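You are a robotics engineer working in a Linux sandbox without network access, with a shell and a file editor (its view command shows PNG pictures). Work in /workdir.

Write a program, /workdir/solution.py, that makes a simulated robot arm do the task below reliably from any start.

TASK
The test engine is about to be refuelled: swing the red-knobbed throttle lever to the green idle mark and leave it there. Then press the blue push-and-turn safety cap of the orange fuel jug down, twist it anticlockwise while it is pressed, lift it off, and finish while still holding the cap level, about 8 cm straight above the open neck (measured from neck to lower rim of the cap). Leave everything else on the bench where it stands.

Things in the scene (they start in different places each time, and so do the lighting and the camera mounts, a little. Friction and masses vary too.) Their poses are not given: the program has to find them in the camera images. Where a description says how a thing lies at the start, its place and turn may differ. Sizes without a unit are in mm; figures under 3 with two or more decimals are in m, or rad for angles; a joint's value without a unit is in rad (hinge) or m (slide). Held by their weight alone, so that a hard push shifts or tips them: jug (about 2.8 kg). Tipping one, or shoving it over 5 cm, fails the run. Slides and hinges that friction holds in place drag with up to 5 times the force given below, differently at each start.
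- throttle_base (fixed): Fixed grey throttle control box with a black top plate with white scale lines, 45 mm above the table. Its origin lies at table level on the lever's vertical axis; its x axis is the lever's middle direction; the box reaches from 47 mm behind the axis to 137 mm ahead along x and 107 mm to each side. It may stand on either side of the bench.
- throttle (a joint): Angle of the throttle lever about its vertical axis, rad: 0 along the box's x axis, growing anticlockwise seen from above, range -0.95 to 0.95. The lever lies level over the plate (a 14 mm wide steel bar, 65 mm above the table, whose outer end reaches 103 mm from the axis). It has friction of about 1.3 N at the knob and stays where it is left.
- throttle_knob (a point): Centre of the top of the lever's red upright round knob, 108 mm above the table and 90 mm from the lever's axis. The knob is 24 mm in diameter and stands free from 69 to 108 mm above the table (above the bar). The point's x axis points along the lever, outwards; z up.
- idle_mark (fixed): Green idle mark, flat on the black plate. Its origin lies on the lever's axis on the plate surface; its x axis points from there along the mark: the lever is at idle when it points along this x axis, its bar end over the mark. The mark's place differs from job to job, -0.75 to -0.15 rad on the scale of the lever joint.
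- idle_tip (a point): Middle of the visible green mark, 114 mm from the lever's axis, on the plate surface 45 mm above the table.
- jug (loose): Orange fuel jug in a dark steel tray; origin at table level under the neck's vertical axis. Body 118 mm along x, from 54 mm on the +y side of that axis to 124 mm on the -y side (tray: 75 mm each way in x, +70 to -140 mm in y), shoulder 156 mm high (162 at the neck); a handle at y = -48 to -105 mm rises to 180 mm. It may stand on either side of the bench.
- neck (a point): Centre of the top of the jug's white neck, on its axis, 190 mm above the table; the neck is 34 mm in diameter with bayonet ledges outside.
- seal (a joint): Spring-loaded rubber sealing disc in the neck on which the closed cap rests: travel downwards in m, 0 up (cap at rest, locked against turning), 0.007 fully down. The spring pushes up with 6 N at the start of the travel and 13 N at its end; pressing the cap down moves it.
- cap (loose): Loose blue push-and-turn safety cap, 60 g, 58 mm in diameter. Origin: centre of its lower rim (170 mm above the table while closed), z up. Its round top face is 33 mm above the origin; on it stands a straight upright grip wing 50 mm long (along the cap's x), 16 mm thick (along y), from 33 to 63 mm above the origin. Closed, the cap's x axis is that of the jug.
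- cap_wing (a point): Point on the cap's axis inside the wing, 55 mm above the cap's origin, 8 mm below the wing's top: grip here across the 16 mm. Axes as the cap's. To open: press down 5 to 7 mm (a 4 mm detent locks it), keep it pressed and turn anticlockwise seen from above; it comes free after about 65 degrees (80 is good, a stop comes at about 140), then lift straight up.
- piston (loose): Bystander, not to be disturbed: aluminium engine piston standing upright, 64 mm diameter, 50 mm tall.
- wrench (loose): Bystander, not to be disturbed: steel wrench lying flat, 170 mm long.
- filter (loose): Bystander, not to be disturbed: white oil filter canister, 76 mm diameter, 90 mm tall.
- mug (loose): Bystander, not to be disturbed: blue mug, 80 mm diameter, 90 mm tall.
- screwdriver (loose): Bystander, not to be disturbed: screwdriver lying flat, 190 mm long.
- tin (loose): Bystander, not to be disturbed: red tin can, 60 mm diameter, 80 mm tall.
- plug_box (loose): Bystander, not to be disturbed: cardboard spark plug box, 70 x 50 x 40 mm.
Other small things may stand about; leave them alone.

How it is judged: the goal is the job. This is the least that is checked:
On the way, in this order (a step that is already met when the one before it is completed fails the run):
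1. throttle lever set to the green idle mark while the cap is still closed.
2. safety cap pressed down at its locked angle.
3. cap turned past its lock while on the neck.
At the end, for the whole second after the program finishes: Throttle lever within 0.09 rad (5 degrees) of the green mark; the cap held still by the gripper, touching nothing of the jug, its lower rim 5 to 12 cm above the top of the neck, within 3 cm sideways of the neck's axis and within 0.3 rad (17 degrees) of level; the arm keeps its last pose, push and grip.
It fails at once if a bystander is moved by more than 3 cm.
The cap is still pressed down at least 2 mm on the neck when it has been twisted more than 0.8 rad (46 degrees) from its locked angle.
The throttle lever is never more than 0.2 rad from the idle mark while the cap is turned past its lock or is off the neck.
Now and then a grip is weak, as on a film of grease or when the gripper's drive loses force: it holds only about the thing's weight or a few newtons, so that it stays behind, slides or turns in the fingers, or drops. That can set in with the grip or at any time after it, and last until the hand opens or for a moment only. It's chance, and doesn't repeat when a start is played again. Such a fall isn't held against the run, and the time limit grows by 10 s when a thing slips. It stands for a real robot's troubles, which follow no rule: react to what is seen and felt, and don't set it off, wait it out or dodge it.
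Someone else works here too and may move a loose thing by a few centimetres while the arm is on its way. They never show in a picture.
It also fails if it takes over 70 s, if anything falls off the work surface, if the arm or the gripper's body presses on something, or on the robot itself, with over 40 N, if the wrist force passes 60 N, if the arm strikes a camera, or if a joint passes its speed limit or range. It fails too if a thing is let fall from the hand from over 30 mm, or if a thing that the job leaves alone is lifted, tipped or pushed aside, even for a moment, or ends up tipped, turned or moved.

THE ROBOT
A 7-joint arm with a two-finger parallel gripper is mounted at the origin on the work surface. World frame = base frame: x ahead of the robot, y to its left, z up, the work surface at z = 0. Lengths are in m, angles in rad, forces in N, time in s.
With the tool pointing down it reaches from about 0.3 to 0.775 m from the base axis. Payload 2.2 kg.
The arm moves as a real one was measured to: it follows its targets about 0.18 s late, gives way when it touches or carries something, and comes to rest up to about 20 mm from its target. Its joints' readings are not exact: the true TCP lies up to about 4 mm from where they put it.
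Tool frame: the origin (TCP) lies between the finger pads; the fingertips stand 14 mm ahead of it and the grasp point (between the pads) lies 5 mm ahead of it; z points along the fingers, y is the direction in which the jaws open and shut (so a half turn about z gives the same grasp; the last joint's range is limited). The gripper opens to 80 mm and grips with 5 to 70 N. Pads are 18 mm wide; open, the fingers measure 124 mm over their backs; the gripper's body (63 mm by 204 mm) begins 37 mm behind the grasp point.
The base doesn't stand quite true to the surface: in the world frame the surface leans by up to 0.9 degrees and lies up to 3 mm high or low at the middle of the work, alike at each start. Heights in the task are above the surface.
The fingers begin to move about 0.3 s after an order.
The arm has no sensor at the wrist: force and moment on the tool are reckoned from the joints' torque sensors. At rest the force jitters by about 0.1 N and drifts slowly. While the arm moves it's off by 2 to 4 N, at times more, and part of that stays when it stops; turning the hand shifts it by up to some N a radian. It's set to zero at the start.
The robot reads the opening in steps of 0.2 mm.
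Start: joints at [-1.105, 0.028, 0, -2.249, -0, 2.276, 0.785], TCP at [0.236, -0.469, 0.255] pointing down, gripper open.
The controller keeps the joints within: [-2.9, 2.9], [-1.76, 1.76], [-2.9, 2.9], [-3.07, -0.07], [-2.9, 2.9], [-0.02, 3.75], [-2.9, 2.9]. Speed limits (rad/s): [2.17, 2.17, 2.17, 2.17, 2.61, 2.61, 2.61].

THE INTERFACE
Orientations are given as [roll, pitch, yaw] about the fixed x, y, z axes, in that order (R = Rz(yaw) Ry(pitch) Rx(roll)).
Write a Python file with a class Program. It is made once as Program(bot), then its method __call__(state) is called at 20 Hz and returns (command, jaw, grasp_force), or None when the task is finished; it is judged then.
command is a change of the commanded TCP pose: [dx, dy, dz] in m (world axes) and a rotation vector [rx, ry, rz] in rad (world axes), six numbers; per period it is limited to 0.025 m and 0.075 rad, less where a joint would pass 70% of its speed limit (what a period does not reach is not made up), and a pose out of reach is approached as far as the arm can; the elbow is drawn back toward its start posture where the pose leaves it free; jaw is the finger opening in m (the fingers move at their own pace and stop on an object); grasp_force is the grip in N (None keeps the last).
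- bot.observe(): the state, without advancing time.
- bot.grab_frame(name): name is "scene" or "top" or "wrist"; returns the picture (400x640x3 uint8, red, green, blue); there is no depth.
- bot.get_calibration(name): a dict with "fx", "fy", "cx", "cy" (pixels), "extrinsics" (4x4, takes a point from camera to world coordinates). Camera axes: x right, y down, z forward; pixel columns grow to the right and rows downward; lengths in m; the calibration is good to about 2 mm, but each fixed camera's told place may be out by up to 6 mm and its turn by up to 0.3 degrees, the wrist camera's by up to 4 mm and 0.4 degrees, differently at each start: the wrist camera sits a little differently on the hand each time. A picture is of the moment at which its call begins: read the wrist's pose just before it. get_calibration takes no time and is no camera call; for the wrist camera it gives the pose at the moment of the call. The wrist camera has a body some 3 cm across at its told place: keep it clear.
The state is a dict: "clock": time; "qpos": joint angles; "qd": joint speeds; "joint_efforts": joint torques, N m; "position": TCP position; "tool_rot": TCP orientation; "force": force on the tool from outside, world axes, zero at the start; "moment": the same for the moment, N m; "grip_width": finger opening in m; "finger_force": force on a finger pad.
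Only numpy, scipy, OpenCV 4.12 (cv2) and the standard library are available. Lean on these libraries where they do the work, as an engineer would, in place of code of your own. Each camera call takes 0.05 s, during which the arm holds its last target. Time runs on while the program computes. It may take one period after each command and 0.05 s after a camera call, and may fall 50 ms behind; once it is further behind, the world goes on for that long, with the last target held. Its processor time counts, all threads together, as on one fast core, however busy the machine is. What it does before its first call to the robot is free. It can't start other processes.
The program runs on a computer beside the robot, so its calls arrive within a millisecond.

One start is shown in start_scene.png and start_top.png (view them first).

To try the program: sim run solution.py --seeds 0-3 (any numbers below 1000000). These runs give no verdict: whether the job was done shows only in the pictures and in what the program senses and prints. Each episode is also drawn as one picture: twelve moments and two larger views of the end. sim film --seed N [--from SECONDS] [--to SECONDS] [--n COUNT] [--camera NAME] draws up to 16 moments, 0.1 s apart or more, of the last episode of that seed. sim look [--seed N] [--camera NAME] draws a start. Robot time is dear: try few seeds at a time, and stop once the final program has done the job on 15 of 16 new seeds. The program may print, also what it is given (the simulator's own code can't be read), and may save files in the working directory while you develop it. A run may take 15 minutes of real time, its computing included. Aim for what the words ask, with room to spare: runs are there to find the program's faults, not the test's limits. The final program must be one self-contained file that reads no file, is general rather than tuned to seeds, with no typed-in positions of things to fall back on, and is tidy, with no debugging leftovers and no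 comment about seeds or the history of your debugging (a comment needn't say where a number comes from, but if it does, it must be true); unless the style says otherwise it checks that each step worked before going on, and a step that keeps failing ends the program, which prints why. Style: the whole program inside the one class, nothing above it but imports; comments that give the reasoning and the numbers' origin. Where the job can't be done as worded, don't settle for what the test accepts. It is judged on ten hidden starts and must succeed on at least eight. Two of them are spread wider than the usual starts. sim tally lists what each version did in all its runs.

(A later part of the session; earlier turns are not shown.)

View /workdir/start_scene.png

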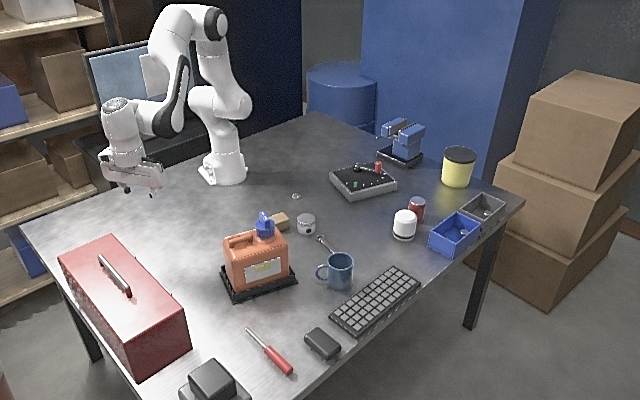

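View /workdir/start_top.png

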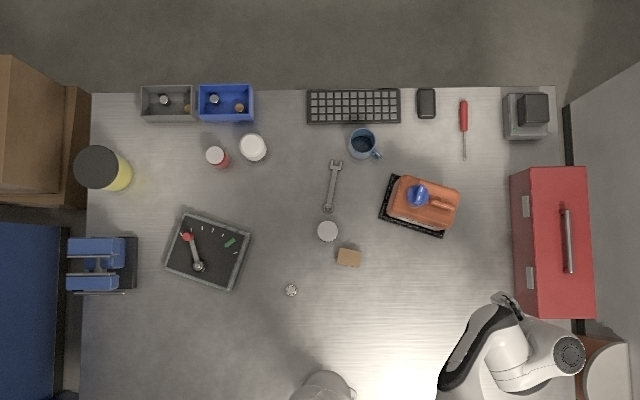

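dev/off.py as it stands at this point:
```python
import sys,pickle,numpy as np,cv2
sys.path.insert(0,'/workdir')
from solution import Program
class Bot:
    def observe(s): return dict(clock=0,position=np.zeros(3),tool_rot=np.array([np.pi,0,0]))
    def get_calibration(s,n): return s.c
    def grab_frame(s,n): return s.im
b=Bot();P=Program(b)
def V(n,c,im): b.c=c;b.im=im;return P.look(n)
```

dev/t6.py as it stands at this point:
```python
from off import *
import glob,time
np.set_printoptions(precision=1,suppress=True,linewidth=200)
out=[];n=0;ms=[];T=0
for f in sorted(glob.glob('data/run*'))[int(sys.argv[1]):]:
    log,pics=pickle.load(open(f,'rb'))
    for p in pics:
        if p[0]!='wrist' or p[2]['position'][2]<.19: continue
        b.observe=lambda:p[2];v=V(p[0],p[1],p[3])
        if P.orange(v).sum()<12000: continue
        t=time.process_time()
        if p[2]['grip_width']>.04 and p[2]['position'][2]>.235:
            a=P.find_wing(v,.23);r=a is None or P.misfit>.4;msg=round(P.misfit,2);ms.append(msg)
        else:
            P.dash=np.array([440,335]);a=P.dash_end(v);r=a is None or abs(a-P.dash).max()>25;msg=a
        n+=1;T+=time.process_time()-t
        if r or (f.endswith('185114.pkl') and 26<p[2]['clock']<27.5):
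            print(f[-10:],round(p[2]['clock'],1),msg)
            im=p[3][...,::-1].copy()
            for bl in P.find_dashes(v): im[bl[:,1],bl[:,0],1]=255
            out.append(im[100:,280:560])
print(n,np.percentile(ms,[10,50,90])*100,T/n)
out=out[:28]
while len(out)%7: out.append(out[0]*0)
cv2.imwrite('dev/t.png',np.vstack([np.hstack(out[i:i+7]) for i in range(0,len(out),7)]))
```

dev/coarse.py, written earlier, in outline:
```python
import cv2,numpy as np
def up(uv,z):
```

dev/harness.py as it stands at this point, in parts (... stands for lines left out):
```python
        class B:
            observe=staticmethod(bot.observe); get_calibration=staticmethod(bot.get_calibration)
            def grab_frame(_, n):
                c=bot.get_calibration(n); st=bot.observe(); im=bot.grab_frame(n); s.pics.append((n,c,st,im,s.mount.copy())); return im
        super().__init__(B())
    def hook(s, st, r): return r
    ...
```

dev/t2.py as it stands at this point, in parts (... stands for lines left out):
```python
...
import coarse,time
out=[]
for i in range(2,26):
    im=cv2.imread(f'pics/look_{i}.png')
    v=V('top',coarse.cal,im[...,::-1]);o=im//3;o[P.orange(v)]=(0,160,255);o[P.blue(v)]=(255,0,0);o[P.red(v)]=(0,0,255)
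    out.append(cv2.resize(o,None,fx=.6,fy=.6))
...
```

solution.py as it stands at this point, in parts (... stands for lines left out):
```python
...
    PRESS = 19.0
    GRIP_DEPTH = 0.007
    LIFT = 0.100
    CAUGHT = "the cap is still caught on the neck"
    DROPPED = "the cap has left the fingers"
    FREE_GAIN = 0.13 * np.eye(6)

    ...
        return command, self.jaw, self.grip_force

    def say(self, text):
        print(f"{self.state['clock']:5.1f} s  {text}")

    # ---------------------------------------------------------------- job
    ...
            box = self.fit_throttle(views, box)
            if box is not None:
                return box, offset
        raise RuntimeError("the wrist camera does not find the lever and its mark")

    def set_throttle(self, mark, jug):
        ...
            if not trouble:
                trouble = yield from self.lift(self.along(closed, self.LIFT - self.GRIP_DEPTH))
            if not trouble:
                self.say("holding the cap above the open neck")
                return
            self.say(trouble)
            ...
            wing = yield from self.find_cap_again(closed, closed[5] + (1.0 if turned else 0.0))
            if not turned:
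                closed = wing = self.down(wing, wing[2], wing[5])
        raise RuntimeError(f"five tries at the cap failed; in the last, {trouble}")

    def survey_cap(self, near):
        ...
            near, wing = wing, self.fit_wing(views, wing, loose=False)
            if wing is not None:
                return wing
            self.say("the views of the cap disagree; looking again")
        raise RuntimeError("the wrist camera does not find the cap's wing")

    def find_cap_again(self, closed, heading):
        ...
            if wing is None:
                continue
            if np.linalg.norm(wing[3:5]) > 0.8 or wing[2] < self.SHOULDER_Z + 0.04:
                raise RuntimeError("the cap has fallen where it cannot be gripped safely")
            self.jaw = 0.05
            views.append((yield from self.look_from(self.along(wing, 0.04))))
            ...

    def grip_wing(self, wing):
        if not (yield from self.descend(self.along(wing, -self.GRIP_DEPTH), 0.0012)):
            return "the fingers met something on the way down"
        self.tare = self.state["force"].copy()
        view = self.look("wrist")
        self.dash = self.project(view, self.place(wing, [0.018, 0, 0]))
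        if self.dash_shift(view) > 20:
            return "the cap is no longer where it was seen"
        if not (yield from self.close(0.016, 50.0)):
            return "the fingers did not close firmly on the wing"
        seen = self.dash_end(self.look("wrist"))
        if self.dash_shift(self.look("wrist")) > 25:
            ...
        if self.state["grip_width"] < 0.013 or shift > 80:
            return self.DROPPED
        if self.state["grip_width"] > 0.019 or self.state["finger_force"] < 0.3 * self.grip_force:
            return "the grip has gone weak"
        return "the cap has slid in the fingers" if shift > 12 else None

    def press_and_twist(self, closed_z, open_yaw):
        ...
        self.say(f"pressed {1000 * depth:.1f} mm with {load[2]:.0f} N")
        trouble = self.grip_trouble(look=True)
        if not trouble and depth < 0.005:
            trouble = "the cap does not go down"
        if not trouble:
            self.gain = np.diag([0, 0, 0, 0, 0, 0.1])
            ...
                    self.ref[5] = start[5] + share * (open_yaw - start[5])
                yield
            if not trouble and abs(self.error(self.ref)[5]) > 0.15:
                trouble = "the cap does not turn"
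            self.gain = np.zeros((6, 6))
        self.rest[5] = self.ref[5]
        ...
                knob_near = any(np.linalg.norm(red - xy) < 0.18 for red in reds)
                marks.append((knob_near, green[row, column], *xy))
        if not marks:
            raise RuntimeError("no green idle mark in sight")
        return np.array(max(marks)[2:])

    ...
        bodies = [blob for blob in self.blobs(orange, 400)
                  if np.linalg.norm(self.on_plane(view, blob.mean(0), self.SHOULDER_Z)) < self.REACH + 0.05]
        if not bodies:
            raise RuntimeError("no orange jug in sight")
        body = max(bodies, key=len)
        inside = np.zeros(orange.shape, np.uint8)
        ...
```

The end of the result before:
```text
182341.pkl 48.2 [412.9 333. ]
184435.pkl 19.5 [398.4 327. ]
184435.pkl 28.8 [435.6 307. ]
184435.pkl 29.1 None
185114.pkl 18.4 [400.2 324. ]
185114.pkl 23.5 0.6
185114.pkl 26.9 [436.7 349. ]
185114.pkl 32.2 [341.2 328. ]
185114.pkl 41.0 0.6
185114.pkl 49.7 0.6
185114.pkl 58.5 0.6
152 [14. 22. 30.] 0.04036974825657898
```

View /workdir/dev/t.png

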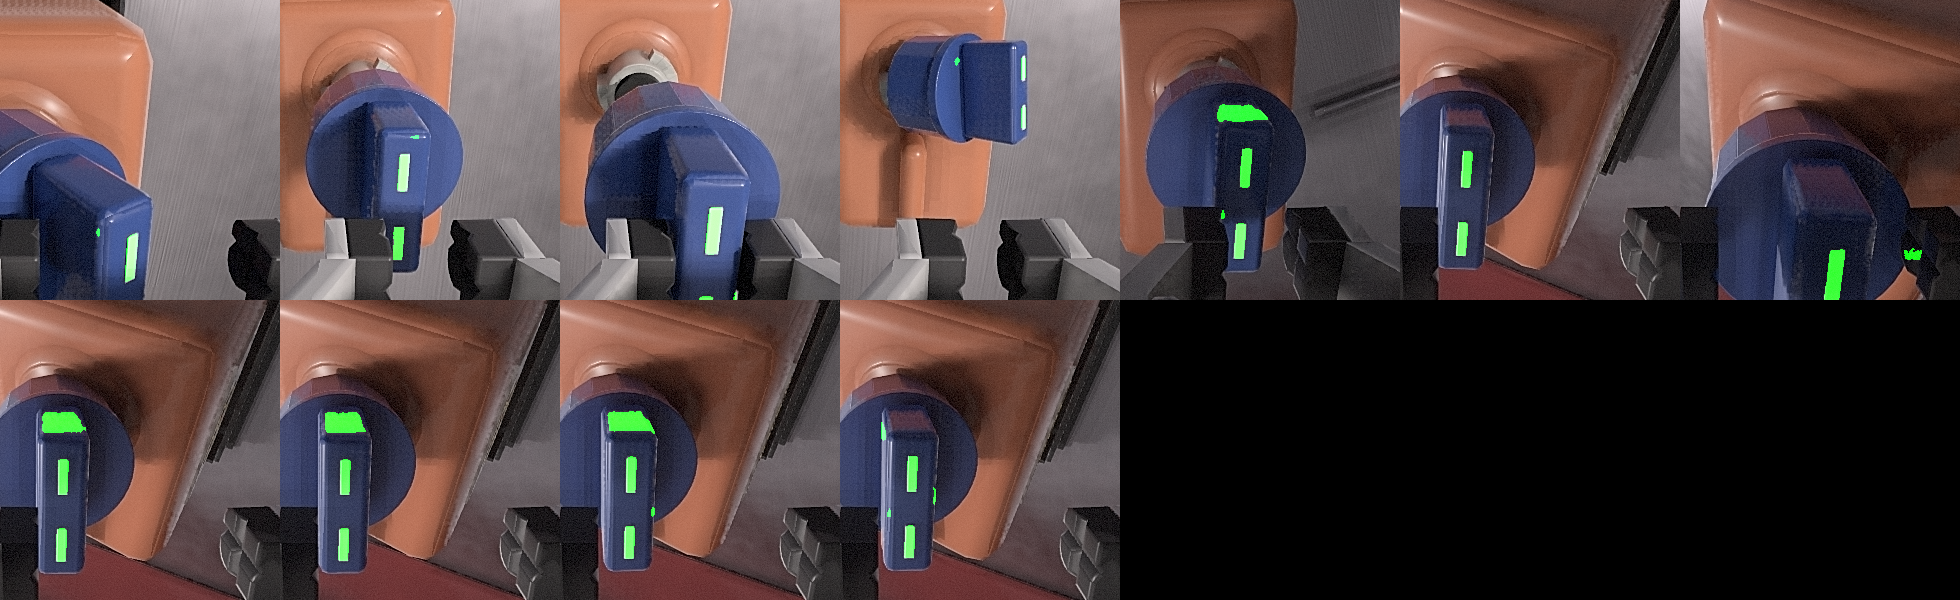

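```bash
cd /workdir; cat > solution.py <<'E'
from collections import deque
from itertools import combinations, product
from types import SimpleNamespace

import cv2
import numpy as np
from scipy.ndimage import maximum_filter
from scipy.optimize import least_squares
from scipy.spatial.transform import Rotation


class Program:
    """Set the throttle to idle, then press, twist and lift off the jug's safety cap.

    The top camera only says roughly where things are. The wrist camera then sees each from
    several places, and one fit over those views gives the thing's pose together with the errors
    of the camera mount and of the hand's reported attitude.

    The job is a generator that yields once a period, having set self.ref, the wanted TCP pose.
    A pose is [x, y, z, roll, pitch, yaw]; zero roll and pitch mean fingers down, or cap upright.
    A "wing" is the cap's pose at the middle of the wing's top.
    A "box" is the throttle: [axis x, axis y, height error, lever heading, idle heading].
    """

    # From the task description.
    PERIOD = 0.05
    REACH = 0.85            # 0.775 m, and a margin for parts that stick out beyond the grip
    PLATE_Z = 0.045
    KNOB_Z = 0.108
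    KNOB_RADIUS = 0.012
    LEVER = 0.090
    SHOULDER_Z = 0.156
    WING_Z = 0.233          # closed rim 170 mm + wing top 63 mm
    WING_WIDTH = 0.016
    CAP_RADIUS = 0.029
    LIFT = 0.100            # the closed rim is 20 mm below the neck's top and must end 80 mm above

    # Measured in wrist pictures.
    MARK_CENTRE = 0.110     # lever axis to the centroid of the whole green arrow
    DASH_PITCH = 0.024      # two white dashes, 12 x 4 mm, lie in line on the wing's top
    FINGER_ROW = 290        # the fingers show only below this pixel row

    # Choices.
    TRAVEL_Z = 0.35         # fingertips 10 cm above the cap, the tallest thing in the way
    HOVER_Z = 0.29          # low enough for a good view, fingertips still 4 cm above the cap
    GRIP_DEPTH = 0.007      # TCP below the wing's top: whole pads on it, tips 9 mm off the cap's face
    TWIST = np.radians(88)  # well past the release at 65 degrees, far from the stop at 140
    PRESS = 19.0            # the seal's 13 N and the force reading's error of 2 to 4 N, with margin
    GAIN = 0.13             # share of the pose error corrected per period; more makes the arm ring

    CAUGHT = "the cap is still caught on the neck"
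    DROPPED = "the cap has left the fingers"

    def __init__(self, bot):
        cv2.setNumThreads(1)    # all threads' time is charged, so more of them gain nothing
        self.bot = bot
        self.state = bot.observe()
        position = self.state["position"]
        self.ref = self.down(position, position[2], self.state["tool_rot"][2])
        self.sent = self.ref.copy()
        self.orders = deque([self.sent] * 3, maxlen=3)
        self.expected = deque([self.sent] * 2, maxlen=2)
        self.feedback = np.eye(6)   # projects onto the directions in which errors are corrected
        self.jaw, self.grip_force = 0.08, 20.0
        self.bias = np.zeros(9)     # wrist camera's shift and turn, then the hand's attitude error
        self.tare = None            # force reading just before the latest grip
        self.rest = None            # TCP pose at which the cap was gripped
        self.dash = None            # pixel at which the held cap's near dash ends
        self.steps = self.job()

    def __call__(self, state):
        # The arm answers like a three-period delay and a lightly damped second-order lag (the
        # coefficients are fitted to logged moves). Feeding back only the departure from that
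        # model takes out sag and joint friction without fighting the ordinary lag.
        for _ in range(round((state["clock"] - self.state["clock"]) / self.PERIOD)):
            self.orders.append(self.sent)
            self.expected.append(1.47 * self.expected[1] - 0.61 * self.expected[0] + 0.14 * self.orders[0])
        self.state = state
        try:
            next(self.steps)
        except StopIteration:
            return None
        except RuntimeError as why:
            self.say(f"giving up: {why}")
            return None
        turn = self.attitude(self.ref) * self.attitude(self.sent).inv()
        command = np.r_[self.ref[:3] - self.sent[:3], turn.as_rotvec()]
        command += self.GAIN * self.feedback @ np.clip(self.error(self.expected[1]), -0.02, 0.02)
        self.sent = self.ref.copy()
        return command, self.jaw, self.grip_force

    def say(self, text):
        print(f"{self.state['clock']:5.1f} s  {text}")

    def job(self):
        top = self.look("top")
        mark, cap = self.spot_mark(top), self.spot_cap(top)
        yield from self.set_throttle(mark, self.spot_obstacles(top))
        yield from self.take_cap(cap)

    # ------------------------------------------------------------------ throttle

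    def set_throttle(self, mark, obstacles):
        """Swing the lever, let go and look, until it is within 2 of the 5 degrees allowed."""
        box, offset = yield from self.survey_throttle(mark, obstacles)
        for _ in range(4):
            yield from self.swing(box, offset)
            view = yield from self.look_from(self.at_height(self.knob(box)[2] + 0.04))
            miss = self.lever_error(view, box)
            self.say(f"lever {miss:+.3f} rad from the idle mark")
            if abs(miss) < 0.035:
                return
            box[3] = box[4] + miss
        raise RuntimeError("four swings did not leave the lever on the idle mark")

    def survey_throttle(self, mark, obstacles):
        """Return the box and the hand's yaw relative to the lever; end just above the knob.

        Turning the hand between views shows the camera mount's error; changing height shows
        the hand's tilt, which would otherwise put the knob several mm out.
        """
        for first_yaw in (0.0, 0.6, -0.6):
            yield from self.move(self.at_height(self.TRAVEL_Z))
            views = [(yield from self.look_from(self.down(mark, self.TRAVEL_Z, first_yaw)))]
            box = self.guess_throttle(views[0])
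            if box is None:
                continue
            offset = self.clear_grip(box, obstacles)
            knob, yaw = self.knob(box), box[3] + offset
            self.jaw = 0.06
            for z, heading in ((self.HOVER_Z, yaw - np.copysign(1.3, yaw - first_yaw)),
                               (self.HOVER_Z, yaw), (knob[2] + 0.04, yaw)):
                views.append((yield from self.look_from(self.down(knob, z, heading))))
            box = self.fit_throttle(views, box)
            if box is not None:
                return box, offset
        raise RuntimeError("the wrist camera does not find the lever and its mark")

    def clear_grip(self, box, obstacles):
        """Choose the hand's yaw relative to the lever.

        At zero a pad pushes the knob squarely, which is best. But the gripper's body (63 x 204 mm)
        is then lower than the jug, so turn as little as gives 5 cm of room all along the swing.
        """
        def room(offset):
            gaps = [0.05]
            for angle in np.linspace(box[3], box[4], 7):
                knob, yaw = box[:2] + self.LEVER * self.unit(angle), angle + offset
                if abs(yaw - self.mid_yaw(knob)) > 2.6:     # the last joint stops at 2.9
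                    return -1.0
                x, y = (obstacles - knob) @ self.unit(yaw), (obstacles - knob) @ self.unit(yaw + np.pi / 2)
                gaps.append(np.maximum(abs(x) - 0.032, abs(y) - 0.102).min())
                gaps.append(np.hypot(x - 0.069, y - 0.024).min() - 0.02)    # the camera, as calibrated
            return min(gaps)
        return max(np.radians([0, 30, -30, 60, -60, 90, -90]), key=room)

    def swing(self, box, offset):
        """Grip the knob, carry it round its arc to idle and open the hand."""
        def at(angle, slide=0.0):
            yaw = angle + offset
            xy = box[:2] + self.LEVER * self.unit(angle) + slide * self.unit(yaw)
            return self.down(xy, self.knob(box)[2] - 0.010, yaw)    # fingertips 15 mm above the bar

        start, idle = box[3], box[4]
        yield from self.move(self.down(at(start), self.ref[2], start + offset))
        if (yield from self.descend(at(start))) and (yield from self.close(2 * self.KNOB_RADIUS, 20.0)):
            # Closing centres the knob between the pads but not along them: keep that offset.
            slide = -self.error(self.ref)[:2] @ self.unit(start + offset)
            shares = self.profile(0.6 + abs(idle - start) / 0.7)
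            for tick, share in enumerate(np.r_[shares, np.ones(30)]):
                angle = start + share * (idle - start)
                # The lever gives only along its arc; feedback any other way would just build force.
                free = np.r_[self.unit(angle + np.pi / 2), np.zeros(4)]
                self.ref, self.feedback = at(angle, slide), np.outer(free, free)
                if np.linalg.norm(self.load()) > 30:    # far more than the lever's 6.5 N at worst
                    self.halt()
                    break
                if tick >= len(shares) and abs(self.error(self.ref) @ free) < 0.001:
                    break
                yield
        yield from self.release(0.06)

    # ----------------------------------------------------------------------- cap

    def take_cap(self, near):
        """Open the cap and hold it up. After trouble let go, look, and go on from where it is."""
        closed = wing = yield from self.survey_cap(near)
        twist, turned = self.TWIST, False
        for _ in range(5):
            trouble = yield from self.grip_wing(wing)
            seated = np.linalg.norm(wing[:3] - closed[:3]) < 0.008 and not wing[3:5].any()
            if not trouble and seated and wing[5] < closed[5] + twist - 0.15:
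                trouble = yield from self.press_and_twist(closed[2] - wing[2], closed[5] + twist)
                turned = turned or self.ref[5] > closed[5] + 0.03
            if not trouble:
                trouble = yield from self.lift(self.along(closed, self.LIFT - self.GRIP_DEPTH))
            if not trouble:
                self.say("holding the cap above the open neck")
                return
            self.say(trouble)
            if trouble == self.CAUGHT:
                twist = min(twist + 0.3, 2.1)   # the stop is at about 2.44
            yield from self.release(0.05)
            yield from self.move(self.along(self.ref, 0.04))
            wing = yield from self.find_cap_again(closed, closed[5] + (self.TWIST - 0.3 if turned else 0))
            if not turned:  # still locked, so it marks the neck even if the jug has been moved
                closed = wing = self.down(wing, wing[2], wing[5])
        raise RuntimeError(f"five tries at the cap failed; in the last, {trouble}")

    def survey_cap(self, near):
        """Return the closed cap's wing; end just above it. A jug moved between views spoils the fit."""
        for yaw in (0.0, 0.0, 0.8, -0.8):
            self.jaw = 0.08
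            yield from self.move(self.at_height(self.TRAVEL_Z))
            views = [(yield from self.look_from(self.down(near, self.TRAVEL_Z, yaw)))]
            # Of the two equal grips, take the one whose twist is in the middle of the joint's range.
            wing = self.guess_wing(views[0], self.WING_Z, self.mid_yaw(near) - self.TWIST / 2)
            if wing is None or abs(wing[2] - self.WING_Z) > 0.02:
                continue
            views.append((yield from self.look_from(self.down(wing, wing[2] + 0.06, wing[5] + self.TWIST))))
            self.jaw = 0.05
            views.append((yield from self.look_from(self.along(wing, 0.035))))
            near, wing = wing, self.fit_wing(views, wing, loose=False)
            if wing is not None:
                return wing
            self.say("the views of the cap disagree; looking again")
        raise RuntimeError("the wrist camera does not find the cap's wing")

    def find_cap_again(self, closed, heading):
        """Return the wing of a cap that has been let go, and may hang askew on the neck."""
        for height, turn in ((0.08, 0.0), (0.12, -0.9), (0.2, 0.5)):
            self.jaw = 0.08
            yield from self.move(self.at_height(max(self.ref[2], closed[2] + 0.04)))
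            views = [(yield from self.look_from(self.down(closed, closed[2] + height, heading + turn)))]
            wing = self.guess_wing(views[0], closed[2], heading)
            if wing is None:
                continue
            # The camera is 7 cm off the hand's axis, so this turn gives a 4 cm stereo base.
            across = self.ref[5] + np.copysign(0.6, wing[5] - self.ref[5])
            views.append((yield from self.look_from(self.down(wing, max(wing[2], closed[2]) + 0.06, across))))
            wing = self.fit_wing(views, wing, loose=True)
            if wing is None:
                continue
            # Any steeper or lower, and the gripper's body could meet the jug.
            if np.linalg.norm(wing[3:5]) > 1.1 or wing[2] < self.SHOULDER_Z + 0.04:
                raise RuntimeError("the cap has fallen where it cannot be gripped safely")
            self.jaw = 0.05
            views.append((yield from self.look_from(self.along(wing, 0.04))))
            wing = self.fit_wing(views, wing, loose=True)
            if wing is not None:
                return wing
        raise RuntimeError("the cap cannot be found again")

    def grip_wing(self, wing):
        """This step and the following ones return None if they worked, else what went wrong."""
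        if not (yield from self.descend(self.along(wing, -self.GRIP_DEPTH))):
            return "the fingers met something on the way down"
        view = self.look("wrist")
        self.dash = self.project(view, self.place(wing, [0.75 * self.DASH_PITCH, 0, 0]))
        if np.linalg.norm(self.dash_end(view) - self.dash) > 25:
            return "the cap is no longer where it was seen"
        if not (yield from self.close(self.WING_WIDTH, 50.0)):
            return "the fingers did not close firmly on the wing"
        self.dash = self.dash_end(self.look("wrist"))
        self.rest = np.r_[self.state["position"], self.ref[3:]]
        return None

    def grip_trouble(self, look, allowed=12):
        """A failing drive shows in the fingers' force; a greasy grip only in the picture,
        where the near dash moves about 4 pixels for each mm that the cap slides."""
        shift = np.linalg.norm(self.dash_end(self.look("wrist")) - self.dash) if look else 0.0
        gap = self.state["grip_width"] - self.WING_WIDTH
        if gap < -0.003 or shift > 80:
            return self.DROPPED
        if gap > 0.003 or self.state["finger_force"] < 0.3 * self.grip_force:
            return "the grip has gone weak"
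        return "the cap has slid in the fingers" if shift > allowed else None

    def press_and_twist(self, sunk, open_yaw):
        """Press the cap, already `sunk` below its closed height, home; twist it; ease off."""
        start, press = self.ref.copy(), self.PRESS
        for _ in range(100):
            # The arm yields about 1.5 mm per N, and not straight up: steer by force in all three
            # directions, so that pressing does not also shove the jug sideways.
            self.ref[:3] += np.clip(1e-4 * (self.load() - [0, 0, press]), -0.0012, 0.0012)
            depth = sunk + self.rest[2] - self.state["position"][2]
            if self.grip_trouble(look=False):
                break
            if self.load()[2] > press - 2:
                if depth > 0.006 or press > 30:
                    break
                press += 0.5
            yield
        trouble = self.grip_trouble(look=True) or (depth < 0.005 and "the cap does not go down")
        if not trouble:
            self.say(f"cap pressed {1000 * depth:.1f} mm with {self.load()[2]:.0f} N")
            trouble = yield from self.twist(open_yaw, press)
        self.rest[5] = self.ref[5]
        yield from self.move(np.r_[start[:5], self.ref[5]], 0.08)
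        return trouble or self.grip_trouble(look=True)

    def twist(self, open_yaw, press):
        # Turning the hand spoils the sideways force reading, so only the vertical one is steered.
        self.feedback = np.diag([0, 0, 0, 0, 0, 1.0])
        start, trouble, still = self.ref[5], None, 0
        for share in np.r_[self.profile(0.5 + open_yaw - start), np.ones(8)]:
            self.ref[2] += np.clip(0.6e-4 * (self.load()[2] - press), -0.001, 0.001)
            trouble = trouble or self.grip_trouble(look=False)
            if abs(self.error(self.expected[1])[5]) > 0.2:
                trouble = trouble or "the cap does not turn"
            if not trouble:
                self.ref[5] = start + share * (open_yaw - start)
            elif (still := still + 1) > 8:      # keep pressing until the lagging hand has stopped
                break
            yield
        self.feedback = np.zeros((6, 6))
        return trouble

    def lift(self, end):
        """Draw the cap slowly off the neck along its own axis, then raise it level to `end`."""
        self.feedback = np.eye(6)
        clear = self.along(self.rest, 0.03)
        for pose, speed in ((clear, 0.05), (self.down(end, end[2], clear[5]), 0.15)):
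            for tick, self.ref in enumerate(self.path(pose, speed)):
                trouble = self.grip_trouble(look=tick % 4 == 3)
                if self.load()[2] < -10:    # about 20 N on the neck would begin to tip the jug
                    trouble = self.CAUGHT
                if trouble:
                    return (yield from self.put_back(clear, trouble))
                yield
        # While the arm comes to rest, the cap must not creep in the fingers by even 1 mm.
        trouble = self.grip_trouble(look=True)
        if not trouble:
            self.dash = self.dash_end(self.look("wrist"))
            yield from self.settle(0.004)
            trouble = self.grip_trouble(look=True, allowed=4)
        if not trouble and np.linalg.norm(self.error(self.ref)[:3]) > 0.015:
            trouble = "the arm does not reach the holding pose"
        return trouble and (yield from self.put_back(clear, trouble))

    def put_back(self, clear, trouble):
        """Lower a cap that is still in the hand to where it was, so that letting go is no drop."""
        self.halt()
        for pose, speed in ((clear, 0.2), (self.rest, 0.05)):
            if trouble != self.DROPPED and self.ref[2] > pose[2]:
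                for tick, self.ref in enumerate(np.r_[self.path(pose, speed), [pose] * 4]):
                    if self.grip_trouble(look=tick % 4 == 0) == self.DROPPED:
                        trouble = self.DROPPED
                    if trouble == self.DROPPED or self.load()[2] > 6:
                        self.halt()
                        return trouble
                    yield
        return trouble

    # ------------------------------------------------------------------ geometry

    @staticmethod
    def wrap(angle):
        return (angle + np.pi) % (2 * np.pi) - np.pi

    def nearest(self, heading, wanted):
        """Of a line's two headings, the one nearer to `wanted`."""
        return wanted + self.wrap(2 * (heading - wanted)) / 2

    @staticmethod
    def unit(angle):
        return np.array([np.cos(angle), np.sin(angle)])

    @staticmethod
    def bearing(xy):
        return np.arctan2(xy[..., 1], xy[..., 0])

    @staticmethod
    def down(xy, z, yaw):
        return np.array([xy[0], xy[1], z, 0.0, 0.0, yaw])

    @staticmethod
    def place(pose, points):
        return pose[:3] + Rotation.from_euler("xyz", pose[3:]).apply(points)

    def along(self, pose, height):
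        return np.r_[self.place(pose, [0, 0, height]), pose[3:]]

    def at_height(self, z):
        return np.r_[self.ref[:2], z, self.ref[3:]]

    def mid_yaw(self, xy):
        """The yaw over xy that centres the last joint, which is at pi/4 when the hand faces outwards."""
        return self.bearing(xy) + np.pi / 4

    def knob(self, box):
        return np.r_[box[:2] + self.LEVER * self.unit(box[3]), self.KNOB_Z + box[2]]

    def lean(self, position, bias):
        """Rotation vector from the hand's reported attitude to its true one. It comes from the
        joints' errors, so it is kept in axes that swing round with the arm."""
        out = self.bearing(position)
        return np.r_[bias[6] * self.unit(out) + bias[7] * self.unit(out + np.pi / 2), bias[8]]

    def attitude(self, pose):
        """What the joints must report for the hand truly to have this pose's attitude."""
        wanted = Rotation.from_euler("xyz", pose[3:] + [np.pi, 0, 0])
        return Rotation.from_rotvec(-self.lean(pose, self.bias)) * wanted

    def error(self, pose):
        turn = self.attitude(pose) * Rotation.from_euler("xyz", self.state["tool_rot"]).inv()
        return np.r_[pose[:3] - self.state["position"], turn.as_rotvec()]

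    # -------------------------------------------------------------------- motion

    def load(self):
        return self.state["force"] - self.tare

    def profile(self, seconds):
        """A smooth step from 0 to 1, a value per period; its top speed is 1.5 times its mean."""
        t = np.linspace(0, 1, max(1, round(seconds / self.PERIOD)) + 1)[1:]
        return t * t * (3 - 2 * t)

    def path(self, pose, speed):
        """Poses from self.ref to `pose`, at no more than `speed`, 1.3 rad/s and about 1 m/s^2."""
        way = pose - self.ref
        length, angle = np.linalg.norm(way[:3]), np.linalg.norm(way[3:])
        seconds = max(1.5 * length / speed, 1.5 * angle / 1.3, 2.4 * np.sqrt(length))
        return self.ref + np.outer(self.profile(seconds), way)

    def move(self, pose, speed=0.4):
        for self.ref in self.path(pose, speed):
            yield

    def settle(self, tolerance):
        """Wait for the arm to rest at self.ref. It is soft enough to forgive what 1.5 s leaves."""
        calm = 0
        for _ in range(30):
            miss = self.error(self.ref)
            near = np.linalg.norm(miss[:3]) < tolerance and np.linalg.norm(miss[3:]) < 8 * tolerance
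            calm = calm + 1 if near and abs(self.state["qd"]).max() < 0.04 else 0
            if calm >= 2:
                return
            yield

    def halt(self):
        """Take back the part of the move that the lagging arm has not made yet."""
        self.ref = np.r_[self.state["position"], self.ref[3:]]

    def look_from(self, pose):
        """A picture comes with its own camera pose, so the arm need only have slowed down."""
        yield from self.move(pose)
        for _ in range(8):
            yield
        return self.look("wrist")

    def descend(self, pose):
        """Lower the open hand round a thing; return False if it lands on something instead."""
        self.tare = self.state["force"]
        for self.ref in np.r_[self.path(pose, 0.06), [pose] * 5]:
            if self.load()[2] > 8:      # twice the reading's usual error in motion
                self.halt()
                return False
            yield
        yield from self.settle(0.0015)
        return True

    def close(self, width, force):
        """Grip; return whether something of this width is held firmly."""
        self.tare = self.state["force"]
        self.jaw, self.grip_force = 0.0, force
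        self.feedback = np.zeros((6, 6))    # the gripped thing now has a say in where the hand is
        for _ in range(30):
            yield
            if self.state["finger_force"] > 0.7 * force:
                break
        yield
        return abs(self.state["grip_width"] - width) < 0.003 and self.state["finger_force"] > 0.5 * force

    def release(self, width):
        self.jaw = width
        self.feedback = np.zeros((6, 6))
        for _ in range(30):
            yield
            if self.state["grip_width"] > width - 0.01:
                self.feedback = np.eye(6)
                return
        raise RuntimeError("the fingers do not open")

    # ------------------------------------------------------------------- cameras

    def look(self, name):
        cal, tcp = self.bot.get_calibration(name), self.bot.observe()["position"]
        rgb = cv2.GaussianBlur(self.bot.grab_frame(name).astype(np.float32), (0, 0), 0.8)
        return SimpleNamespace(rgb=rgb, tcp=tcp, on_hand=name == "wrist", told=np.array(cal["extrinsics"]),
                               focal=np.array([cal["fx"], cal["fy"]]), centre=np.array([cal["cx"], cal["cy"]]))

    def camera(self, view, bias=None):
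        """The camera's axes and place, the wrist camera's corrected for the fitted errors."""
        axes, eye = view.told[:3, :3], view.told[:3, 3]
        if not view.on_hand:
            return axes, eye
        bias = self.bias if bias is None else bias
        lean = cv2.Rodrigues(self.lean(view.tcp, bias))[0]
        return lean @ axes @ cv2.Rodrigues(bias[3:6])[0], view.tcp + lean @ (eye + axes @ bias[:3] - view.tcp)

    def project(self, view, points, bias=None):
        axes, eye = self.camera(view, bias)
        local = (np.asarray(points) - eye) @ axes
        return view.centre + view.focal * local[..., :2] / local[..., 2:]

    def on_plane(self, view, pixels, z):
        """The x, y at which the pixels' rays reach height z."""
        axes, eye = self.camera(view)
        rays = ((np.asarray(pixels) - view.centre) / view.focal) @ axes[:, :2].T + axes[:, 2]
        return eye[:2] + rays[..., :2] * (z - eye[2]) / rays[..., 2:]

    def adjust(self, misses, guess, spread, doubt):
        """Fit a thing's pose and self.bias to the pixel errors misses(pose, bias).

        `spread` says how far each part of the guess may be out, `doubt` scales the same for the
        bias: the told 4 mm and 0.4 degrees are taken as about two deviations, and the hand may
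        lean a degree or two. Features are good to half a pixel; returns None if one is 3 out.
        """
        start = np.r_[self.bias, guess]
        scale = np.r_[doubt * np.r_[[0.0025] * 3, [0.004] * 3, 0.02, 0.02, 0.01], spread]

        def residuals(steps):
            bias, pose = np.split(start + steps * scale, [9])
            return np.r_[misses(pose, bias) / 0.5, steps]

        steps = least_squares(residuals, np.zeros(len(start)), method="lm").x
        bias, pose = np.split(start + steps * scale, [9])
        if abs(misses(pose, bias)).max() > 3:
            return None
        self.bias = bias
        return pose

    # Glare from the steel bench adds white to things, so colours are told mainly by differences
    # between channels, which white leaves alone.

    @staticmethod
    def greenness(view):
        r, g, b = cv2.split(view.rgb)
        return np.maximum(g - np.maximum(r, b), 0)

    @staticmethod
    def red(view):
        r, g, b = cv2.split(view.rgb)
        return (r - g > 0.1 * r + 10) & (abs(g - b) < 0.25 * (r - g))

    @staticmethod
    def orange(view):
        r, g, b = cv2.split(view.rgb)
        return (r - b > 0.1 * r + 12) & (g - b > 0.15 * (r - b)) & (g - b < 0.5 * (r - b))

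    @staticmethod
    def blue(view):
        r, g, b = cv2.split(view.rgb)
        return (b - r > 0.07 * b + 9) & (b - g > 0.5 * (b - r))

    @staticmethod
    def blobs(mask, least):
        """The (column, row) pixels of each connected patch of at least that many."""
        _, labels, stats, _ = cv2.connectedComponentsWithStats(mask.astype(np.uint8))
        return [np.argwhere(labels[y:y + h, x:x + w] == label)[:, ::-1] + [x, y]
                for label, (x, y, w, h, area) in enumerate(stats.tolist()) if label and area >= least]

    @staticmethod
    def hull_mask(view, *shapes):
        mask = np.zeros(view.rgb.shape[:2], np.uint8)
        for pixels in shapes:
            cv2.fillConvexPoly(mask, cv2.convexHull(np.round(pixels).astype(np.int32)), 1)
        return mask

    @staticmethod
    def whole(view, pixels):
        return pixels.min() > 0 and (pixels.max(0) < np.array(view.rgb.shape[1::-1]) - 1).all()

    @staticmethod
    def shape(points):
        """Centre, long direction, length and width of the rectangle with the points' moments."""
        spread, axes = np.linalg.eigh(np.cov(points.T))
        width, length = np.sqrt(12 * np.maximum(spread, 0))
        return points.mean(0), axes[:, 1], length, width

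    # ------------------------------------------- top camera: about 3 mm to a pixel

    def spot_mark(self, view):
        """The greenest spot within reach, by preference with a knob-sized red patch near it."""
        green = cv2.GaussianBlur(self.greenness(view), (0, 0), 1.0)
        green -= cv2.blur(green, (21, 21))
        reds = [self.on_plane(view, blob.mean(0), self.KNOB_Z)
                for blob in self.blobs(self.red(view), 15) if len(blob) < 200]
        marks = []
        for row, column in np.argwhere((green == maximum_filter(green, 15)) & (green > 4)):
            xy = self.on_plane(view, [column, row], self.PLATE_Z)
            if np.linalg.norm(xy) < self.REACH:
                knob_near = any(np.linalg.norm(red - xy) < 0.18 for red in reds)
                marks.append((knob_near, green[row, column], *xy))
        if not marks:
            raise RuntimeError("no green idle mark in sight")
        return np.array(max(marks)[2:])

    def spot_cap(self, view):
        """The bluest spot on the largest orange thing within reach."""
        orange = cv2.morphologyEx(self.orange(view).astype(np.uint8), cv2.MORPH_OPEN, np.ones((3, 3)))
        jugs = [blob for blob in self.blobs(orange, 600)
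                if np.linalg.norm(self.on_plane(view, blob.mean(0), self.SHOULDER_Z)) < self.REACH]
        if not jugs:
            raise RuntimeError("no orange jug in sight")
        bluish = cv2.GaussianBlur(view.rgb[..., 2] - view.rgb[..., 0], (0, 0), 4)
        pixel = cv2.minMaxLoc(bluish, self.hull_mask(view, max(jugs, key=len)))[3]
        return self.on_plane(view, pixel, self.WING_Z - 0.025)

    def spot_obstacles(self, view):
        """Points on the jug and on other big coloured things, all taken to be as tall as it."""
        coloured = (self.orange(view) | self.red(view) | self.blue(view)).astype(np.uint8)
        coloured = cv2.morphologyEx(coloured, cv2.MORPH_CLOSE, np.ones((5, 5)))
        big = self.blobs(coloured, 900) or [np.argwhere(coloured)[:, ::-1]]
        return self.on_plane(view, np.concatenate(big)[::5], self.SHOULDER_Z)

    # ---------------------------------------------------- wrist camera: throttle

    def find_marks(self, view, z):
        """Green patches as wide as the arrow (11 x 39 mm), clear of the fingers, as plate points."""
        green = self.greenness(view)
        green -= np.median(green)
        marks = []
        for blob in self.blobs(green > 6, 100):
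            if self.whole(view, blob) and blob[:, 1].max() < self.FINGER_ROW:
                strength = green[blob[:, 1], blob[:, 0]]
                points = self.on_plane(view, blob[strength > 0.4 * np.percentile(strength, 80)], z)
                _, _, length, width = self.shape(points)
                if 0.015 < length < 0.05 and 0.007 < width < 0.018:
                    marks.append(points)
        return marks

    def find_knobs(self, view, z):
        """Centres of red knob tops. Only the half of the outline away from the camera is the
        top's rim; the knob's side shows on the other half."""
        knobs = []
        for blob in self.blobs(self.red(view), 300):
            if len(blob) > 20000 or not self.whole(view, blob):
                continue
            outlines, _ = cv2.findContours(self.hull_mask(view, blob), cv2.RETR_EXTERNAL, cv2.CHAIN_APPROX_NONE)
            rim = self.on_plane(view, outlines[0][:, 0], z)
            depth = rim @ self.unit(self.bearing(rim.mean(0) - self.camera(view)[1][:2]))
            rim = rim[depth > depth.max() - 1.15 * self.KNOB_RADIUS]
            fit = least_squares(lambda circle: np.linalg.norm(rim - circle[:2], axis=1) - circle[2],
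                                np.r_[rim.mean(0), self.KNOB_RADIUS], loss="soft_l1", f_scale=0.0005)
            if abs(fit.x[2] - self.KNOB_RADIUS) < 0.0025 and fit.fun.std() < 0.001:
                knobs.append(fit.x[:2])
        return knobs

    def guess_throttle(self, view):
        """The arrow lies along a radius; the axis is at the end that is a lever's length from a knob."""
        best, least = None, 0.015
        for points, knob in product(self.find_marks(view, self.PLATE_Z), self.find_knobs(view, self.KNOB_Z)):
            centre, along, _, _ = self.shape(points)
            for outwards in (along, -along):
                axis, idle = centre - self.MARK_CENTRE * outwards, self.bearing(outwards)
                misfit = abs(np.linalg.norm(knob - axis) - self.LEVER)
                if misfit < least:
                    lever = idle + self.wrap(self.bearing(knob - axis) - idle)
                    best, least = np.r_[axis, 0.0, lever, idle], misfit
        return best

    def fit_throttle(self, views, guess):
        def mark(box):
            return np.r_[box[:2] + self.MARK_CENTRE * self.unit(box[4]), self.PLATE_Z + box[2]]

        knobs, marks = [], []
        for view in views:
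            for xy in self.find_knobs(view, self.KNOB_Z):
                if np.linalg.norm(xy - self.knob(guess)[:2]) < 0.025:
                    knobs.append((view, self.project(view, np.r_[xy, self.KNOB_Z])))
            for points in self.find_marks(view, self.PLATE_Z):
                centre, along, length, _ = self.shape(points)
                if length > 0.033 and np.linalg.norm(centre - mark(guess)[:2]) < 0.025:
                    marks.append((view, self.project(view, np.r_[centre, self.PLATE_Z]), self.bearing(along)))
        if len(knobs) < 3 or not marks:
            return None

        def misses(box, bias):
            out = [self.project(view, self.knob(box), bias) - pixel for view, pixel in knobs]
            for view, pixel, heading in marks:
                out.append(self.project(view, mark(box), bias) - pixel)
                out.append([40 * (self.nearest(heading, box[4]) - box[4])])     # arrow: some 40 pixels long
            return np.concatenate(out)

        return self.adjust(misses, guess, [0.05, 0.05, 0.005, 0.5, 0.5], 1.0)

    def lever_error(self, view, box):
        """Angle from the mark to the knob; with both in one picture, most camera error cancels."""
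        def angle(points):
            return self.wrap(self.bearing(points - box[:2]) - box[4])

        knobs = [xy for xy in self.find_knobs(view, self.KNOB_Z + box[2])
                 if abs(np.linalg.norm(xy - box[:2]) - self.LEVER) < 0.012]
        if not knobs:
            raise RuntimeError("the knob is not to be seen after the swing")
        mark = 0.0      # its surveyed place, should it be hidden now
        for points in self.find_marks(view, self.PLATE_Z + box[2]):
            tail = points[np.linalg.norm(points - box[:2], axis=1) > 0.112]     # beyond the bar's end
            if len(tail) > 50 and abs(angle(tail).mean()) < 0.1:
                mark = angle(tail).mean()
        return angle(knobs[0]) - mark

    # --------------------------------------------------------- wrist camera: cap

    def find_dashes(self, view):
        """Oblong white patches on blue. The cap is glossy and its skirt mirrors the jug, so the
        dashes are a surer guide than its outline. They are brighter and paler than the wing;
        under glare only paler."""
        window = np.ones((29, 29), np.uint8)    # wider than a dash ever looks
        on_blue = cv2.morphologyEx(self.blue(view).astype(np.uint8), cv2.MORPH_CLOSE, window)
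        r, _, b = cv2.split(view.rgb)
        bright, pale = (cv2.morphologyEx(cue, cv2.MORPH_TOPHAT, window) * on_blue
                        for cue in (r, np.minimum(r - b, 0)))
        dashes = []
        for cue in (np.sqrt(bright * pale), pale):
            for blob in self.blobs((cue > 8) & (cue > 0.6 * cv2.dilate(cue, np.ones((9, 9)))), 25):
                _, _, length, width = self.shape(blob)
                box_area = np.add(cv2.minAreaRect(blob.astype(np.int32))[1], 1).prod()
                lit = np.median(bright[blob[:, 1], blob[:, 0]]) > 5
                if lit and 1.5 * width < length < 8 * width and len(blob) > 0.7 * box_area:
                    dashes.append(blob)
        return dashes

    def find_wing(self, view):
        """Pixels of the two dashes: alike, in line, each half their pitch long and a sixth wide."""
        best, least = None, 0.6
        dashes = [self.shape(blob) for blob in self.find_dashes(view) if self.whole(view, blob)]
        for pair in combinations(dashes, 2):
            centres, alongs, lengths, widths = map(np.array, zip(*pair))
            step = centres[1] - centres[0]
            pitch = np.linalg.norm(step)
            if pitch > 20:
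                misfit = (2 * abs(lengths.sum() / pitch - 1) + abs(widths.sum() / pitch - 1 / 3)
                          + (np.ptp(lengths) + np.ptp(widths)) / pitch
                          + np.arccos(np.minimum(abs(alongs @ step) / pitch, 1)).sum())
                if misfit < least:
                    best, least = centres, misfit
        return best

    def guess_wing(self, view, z, heading):
        """A level wing from one view, its distance from the dashes' apparent pitch."""
        pixels = self.find_wing(view)
        if pixels is None:
            return None
        ends, eye = self.on_plane(view, pixels, z), self.camera(view)[1]
        step = ends[1] - ends[0]
        middle = eye + (np.r_[ends.mean(0), z] - eye) * self.DASH_PITCH / np.linalg.norm(step)
        return self.down(middle, middle[2], self.nearest(self.bearing(step), heading))

    def fit_wing(self, views, guess, loose):
        """A closed cap is level and serves to refine the bias; a loose one may be tilted."""
        def dashes(view, wing, bias=None):
            return self.project(view, self.place(wing, np.outer([-0.5, 0.5], [self.DASH_PITCH, 0, 0])), bias)

        seen = []
        for view in views:
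            pixels = self.find_wing(view)
            if pixels is not None:
                first, second = dashes(view, guess)
                seen.append((view, pixels[np.argsort(pixels @ (second - first))]))
        if len(seen) < 2:
            return None
        wing = self.adjust(lambda wing, bias: np.ravel([dashes(view, wing, bias) - at for view, at in seen]),
                           guess, [0.05, 0.05, 0.02, 0, 0.5 if loose else 0, 0.5], 0.1 if loose else 1.0)
        if loose and wing is not None:
            wing[3] = self.fit_roll(views, wing)
            if np.linalg.norm(wing[3:5]) < 0.07:    # level, within what the views can tell
                wing[3:5] = 0
        return wing

    def fit_roll(self, views, wing):
        """Two dashes cannot show a roll about their own line: take the roll at which the cap's
        outline covers most blue. Other pixels count little, as the skirt may look brown."""
        ring = self.CAP_RADIUS * self.unit(np.linspace(0, 2 * np.pi, 24)).T
        skirt = [[x, y, z] for x, y in ring for z in (-0.030, -0.063)]
        blade = list(product((-0.025, 0.025), (-0.008, 0.008), (0, -0.030)))
        rolls = np.linspace(-1.2, 1.2, 81)
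        scores = np.zeros(len(rolls))
        for view in views:
            blue = self.blue(view).astype(np.uint8)
            for i, roll in enumerate(rolls):
                pose = np.r_[wing[:3], roll, wing[4:]]
                outline = self.hull_mask(view, *(self.project(view, self.place(pose, part))
                                                 for part in (skirt, blade)))
                scores[i] += cv2.countNonZero(outline & blue) - 0.3 * cv2.countNonZero(outline)
        return rolls[scores.argmax()]

    def dash_end(self, view):
        """The upper end of the upright dash nearest to self.dash; the lower end may be out of the
        picture. If glare hides it the picture tells nothing, and self.dash stands."""
        ends = []
        for blob in self.find_dashes(view):
            _, along, _, width = self.shape(blob)
            top = blob[:, 1].min()
            if 9 < width < 28 and abs(along[1]) > 0.8:
                ends.append(np.array([blob[blob[:, 1] < top + 12, 0].mean(), top]))
        return min(ends, key=lambda end: np.linalg.norm(end - self.dash), default=self.dash)
E
python3 - <<'E'
s=open('/workdir/dev/harness.py').read()
s=s.replace("s.mount.copy()","s.bias.copy()")
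s=s.replace("    def hook(","""    def adjust(s,misses,guess,spread,doubt):
        r=super().adjust(misses,guess,spread,doubt)
        if r is None: s.say('FIT FAILED')
        else: m=misses(r,s.bias); s.say(f"  fit {np.round(s.bias[:3]*1e3,1).tolist()} {np.degrees(s.bias[3:]).round(1).tolist()} {r.round(3).tolist()} worst {abs(m).max():.1f} n {len(m)}")
        return r
    def clear_grip(s,*a):
        r=super().clear_grip(*a); s.say(f"  offset {np.degrees(r):.0f}"); return r
    def dash_end(s,v):
        r=super().dash_end(v); s.shifts=getattr(s,'shifts',[])+['X' if r is s.dash else round(float(np.linalg.norm(r-s.dash)))]; return r
    def hook(""")
open('/workdir/dev/harness.py','w').write(s)
E
cat > dev/t6.py <<'E'
from off import *
import glob,time
out=[];n=0;T=0
for f in sorted(glob.glob('data/run*'))[int(sys.argv[1]):]:
    log,pics=pickle.load(open(f,'rb'))
    for p in pics:
        if p[0]!='wrist' or p[2]['position'][2]<.19: continue
        b.observe=lambda:p[2];v=V(p[0],p[1],p[3])
        if P.orange(v).sum()<12000: continue
        t=time.process_time()
        if p[2]['grip_width']>.04 and p[2]['position'][2]>.235: a=P.find_wing(v);r=a is None
        else: P.dash=np.array([440,335]);a=P.dash_end(v);r=a is P.dash or abs(a-P.dash).max()>25
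        n+=1;T+=time.process_time()-t
        if r:
            print(f[-10:],round(p[2]['clock'],1),a)
            im=p[3][...,::-1].copy()
            for bl in P.find_dashes(v): im[bl[:,1],bl[:,0],1]=255
            out.append(im[100:,280:560])
print(n,T/n)
out=out[:28]
while len(out)%7: out.append(out[0]*0)
if out: cv2.imwrite('dev/t.png',np.vstack([np.hstack(out[i:i+7]) for i in range(0,len(out),7)]))
E
python3 dev/t6.py 1
for s in $(seq 24 59); do sim look --seed $s --camera top; done | tail -1
cat > dev/t7.py <<'E'
from off import *
import coarse,glob
out=[]
for i in range(2,62):
    im=cv2.imread(f'pics/look_{i}.png');v=V('top',coarse.cal,im[...,::-1])
    m,c,o=P.spot_mark(v),P.spot_cap(v),P.spot_obstacles(v)
    for q in P.project(v,np.c_[o,o[:,0]*0+.156]).round().astype(int): im[q[1],q[0]]=(0,255,255)
    for q,z in ((m,.045),(c,.208)): cv2.circle(im,P.project(v,np.r_[q,z]).round().astype(int),14,(255,0,255),2)
    cv2.putText(im,str(i-2),(100,330),0,1.2,(0,0,255),3)
    out.append(cv2.resize(im[100:340,60:580],None,fx=.62,fy=.62,interpolation=cv2.INTER_AREA))
cv2.imwrite('dev/t2.png',np.vstack([np.hstack(out[i:i+6]) for i in range(0,60,6)]))
E
python3 dev/t7.py
```

View /workdir/dev/t2.png

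```text
182341.pkl 48.2 [412.90816327 333.        ]
184435.pkl 19.5 [398.41129032 327.        ]
184435.pkl 28.8 [435.57142857 307.        ]
184435.pkl 29.1 [440 335]
185114.pkl 18.4 [400.23809524 324.        ]
185114.pkl 32.2 [341.225 328.   ]
152 0.025955236736842108
picture: /workdir/pics/look_61.png
```

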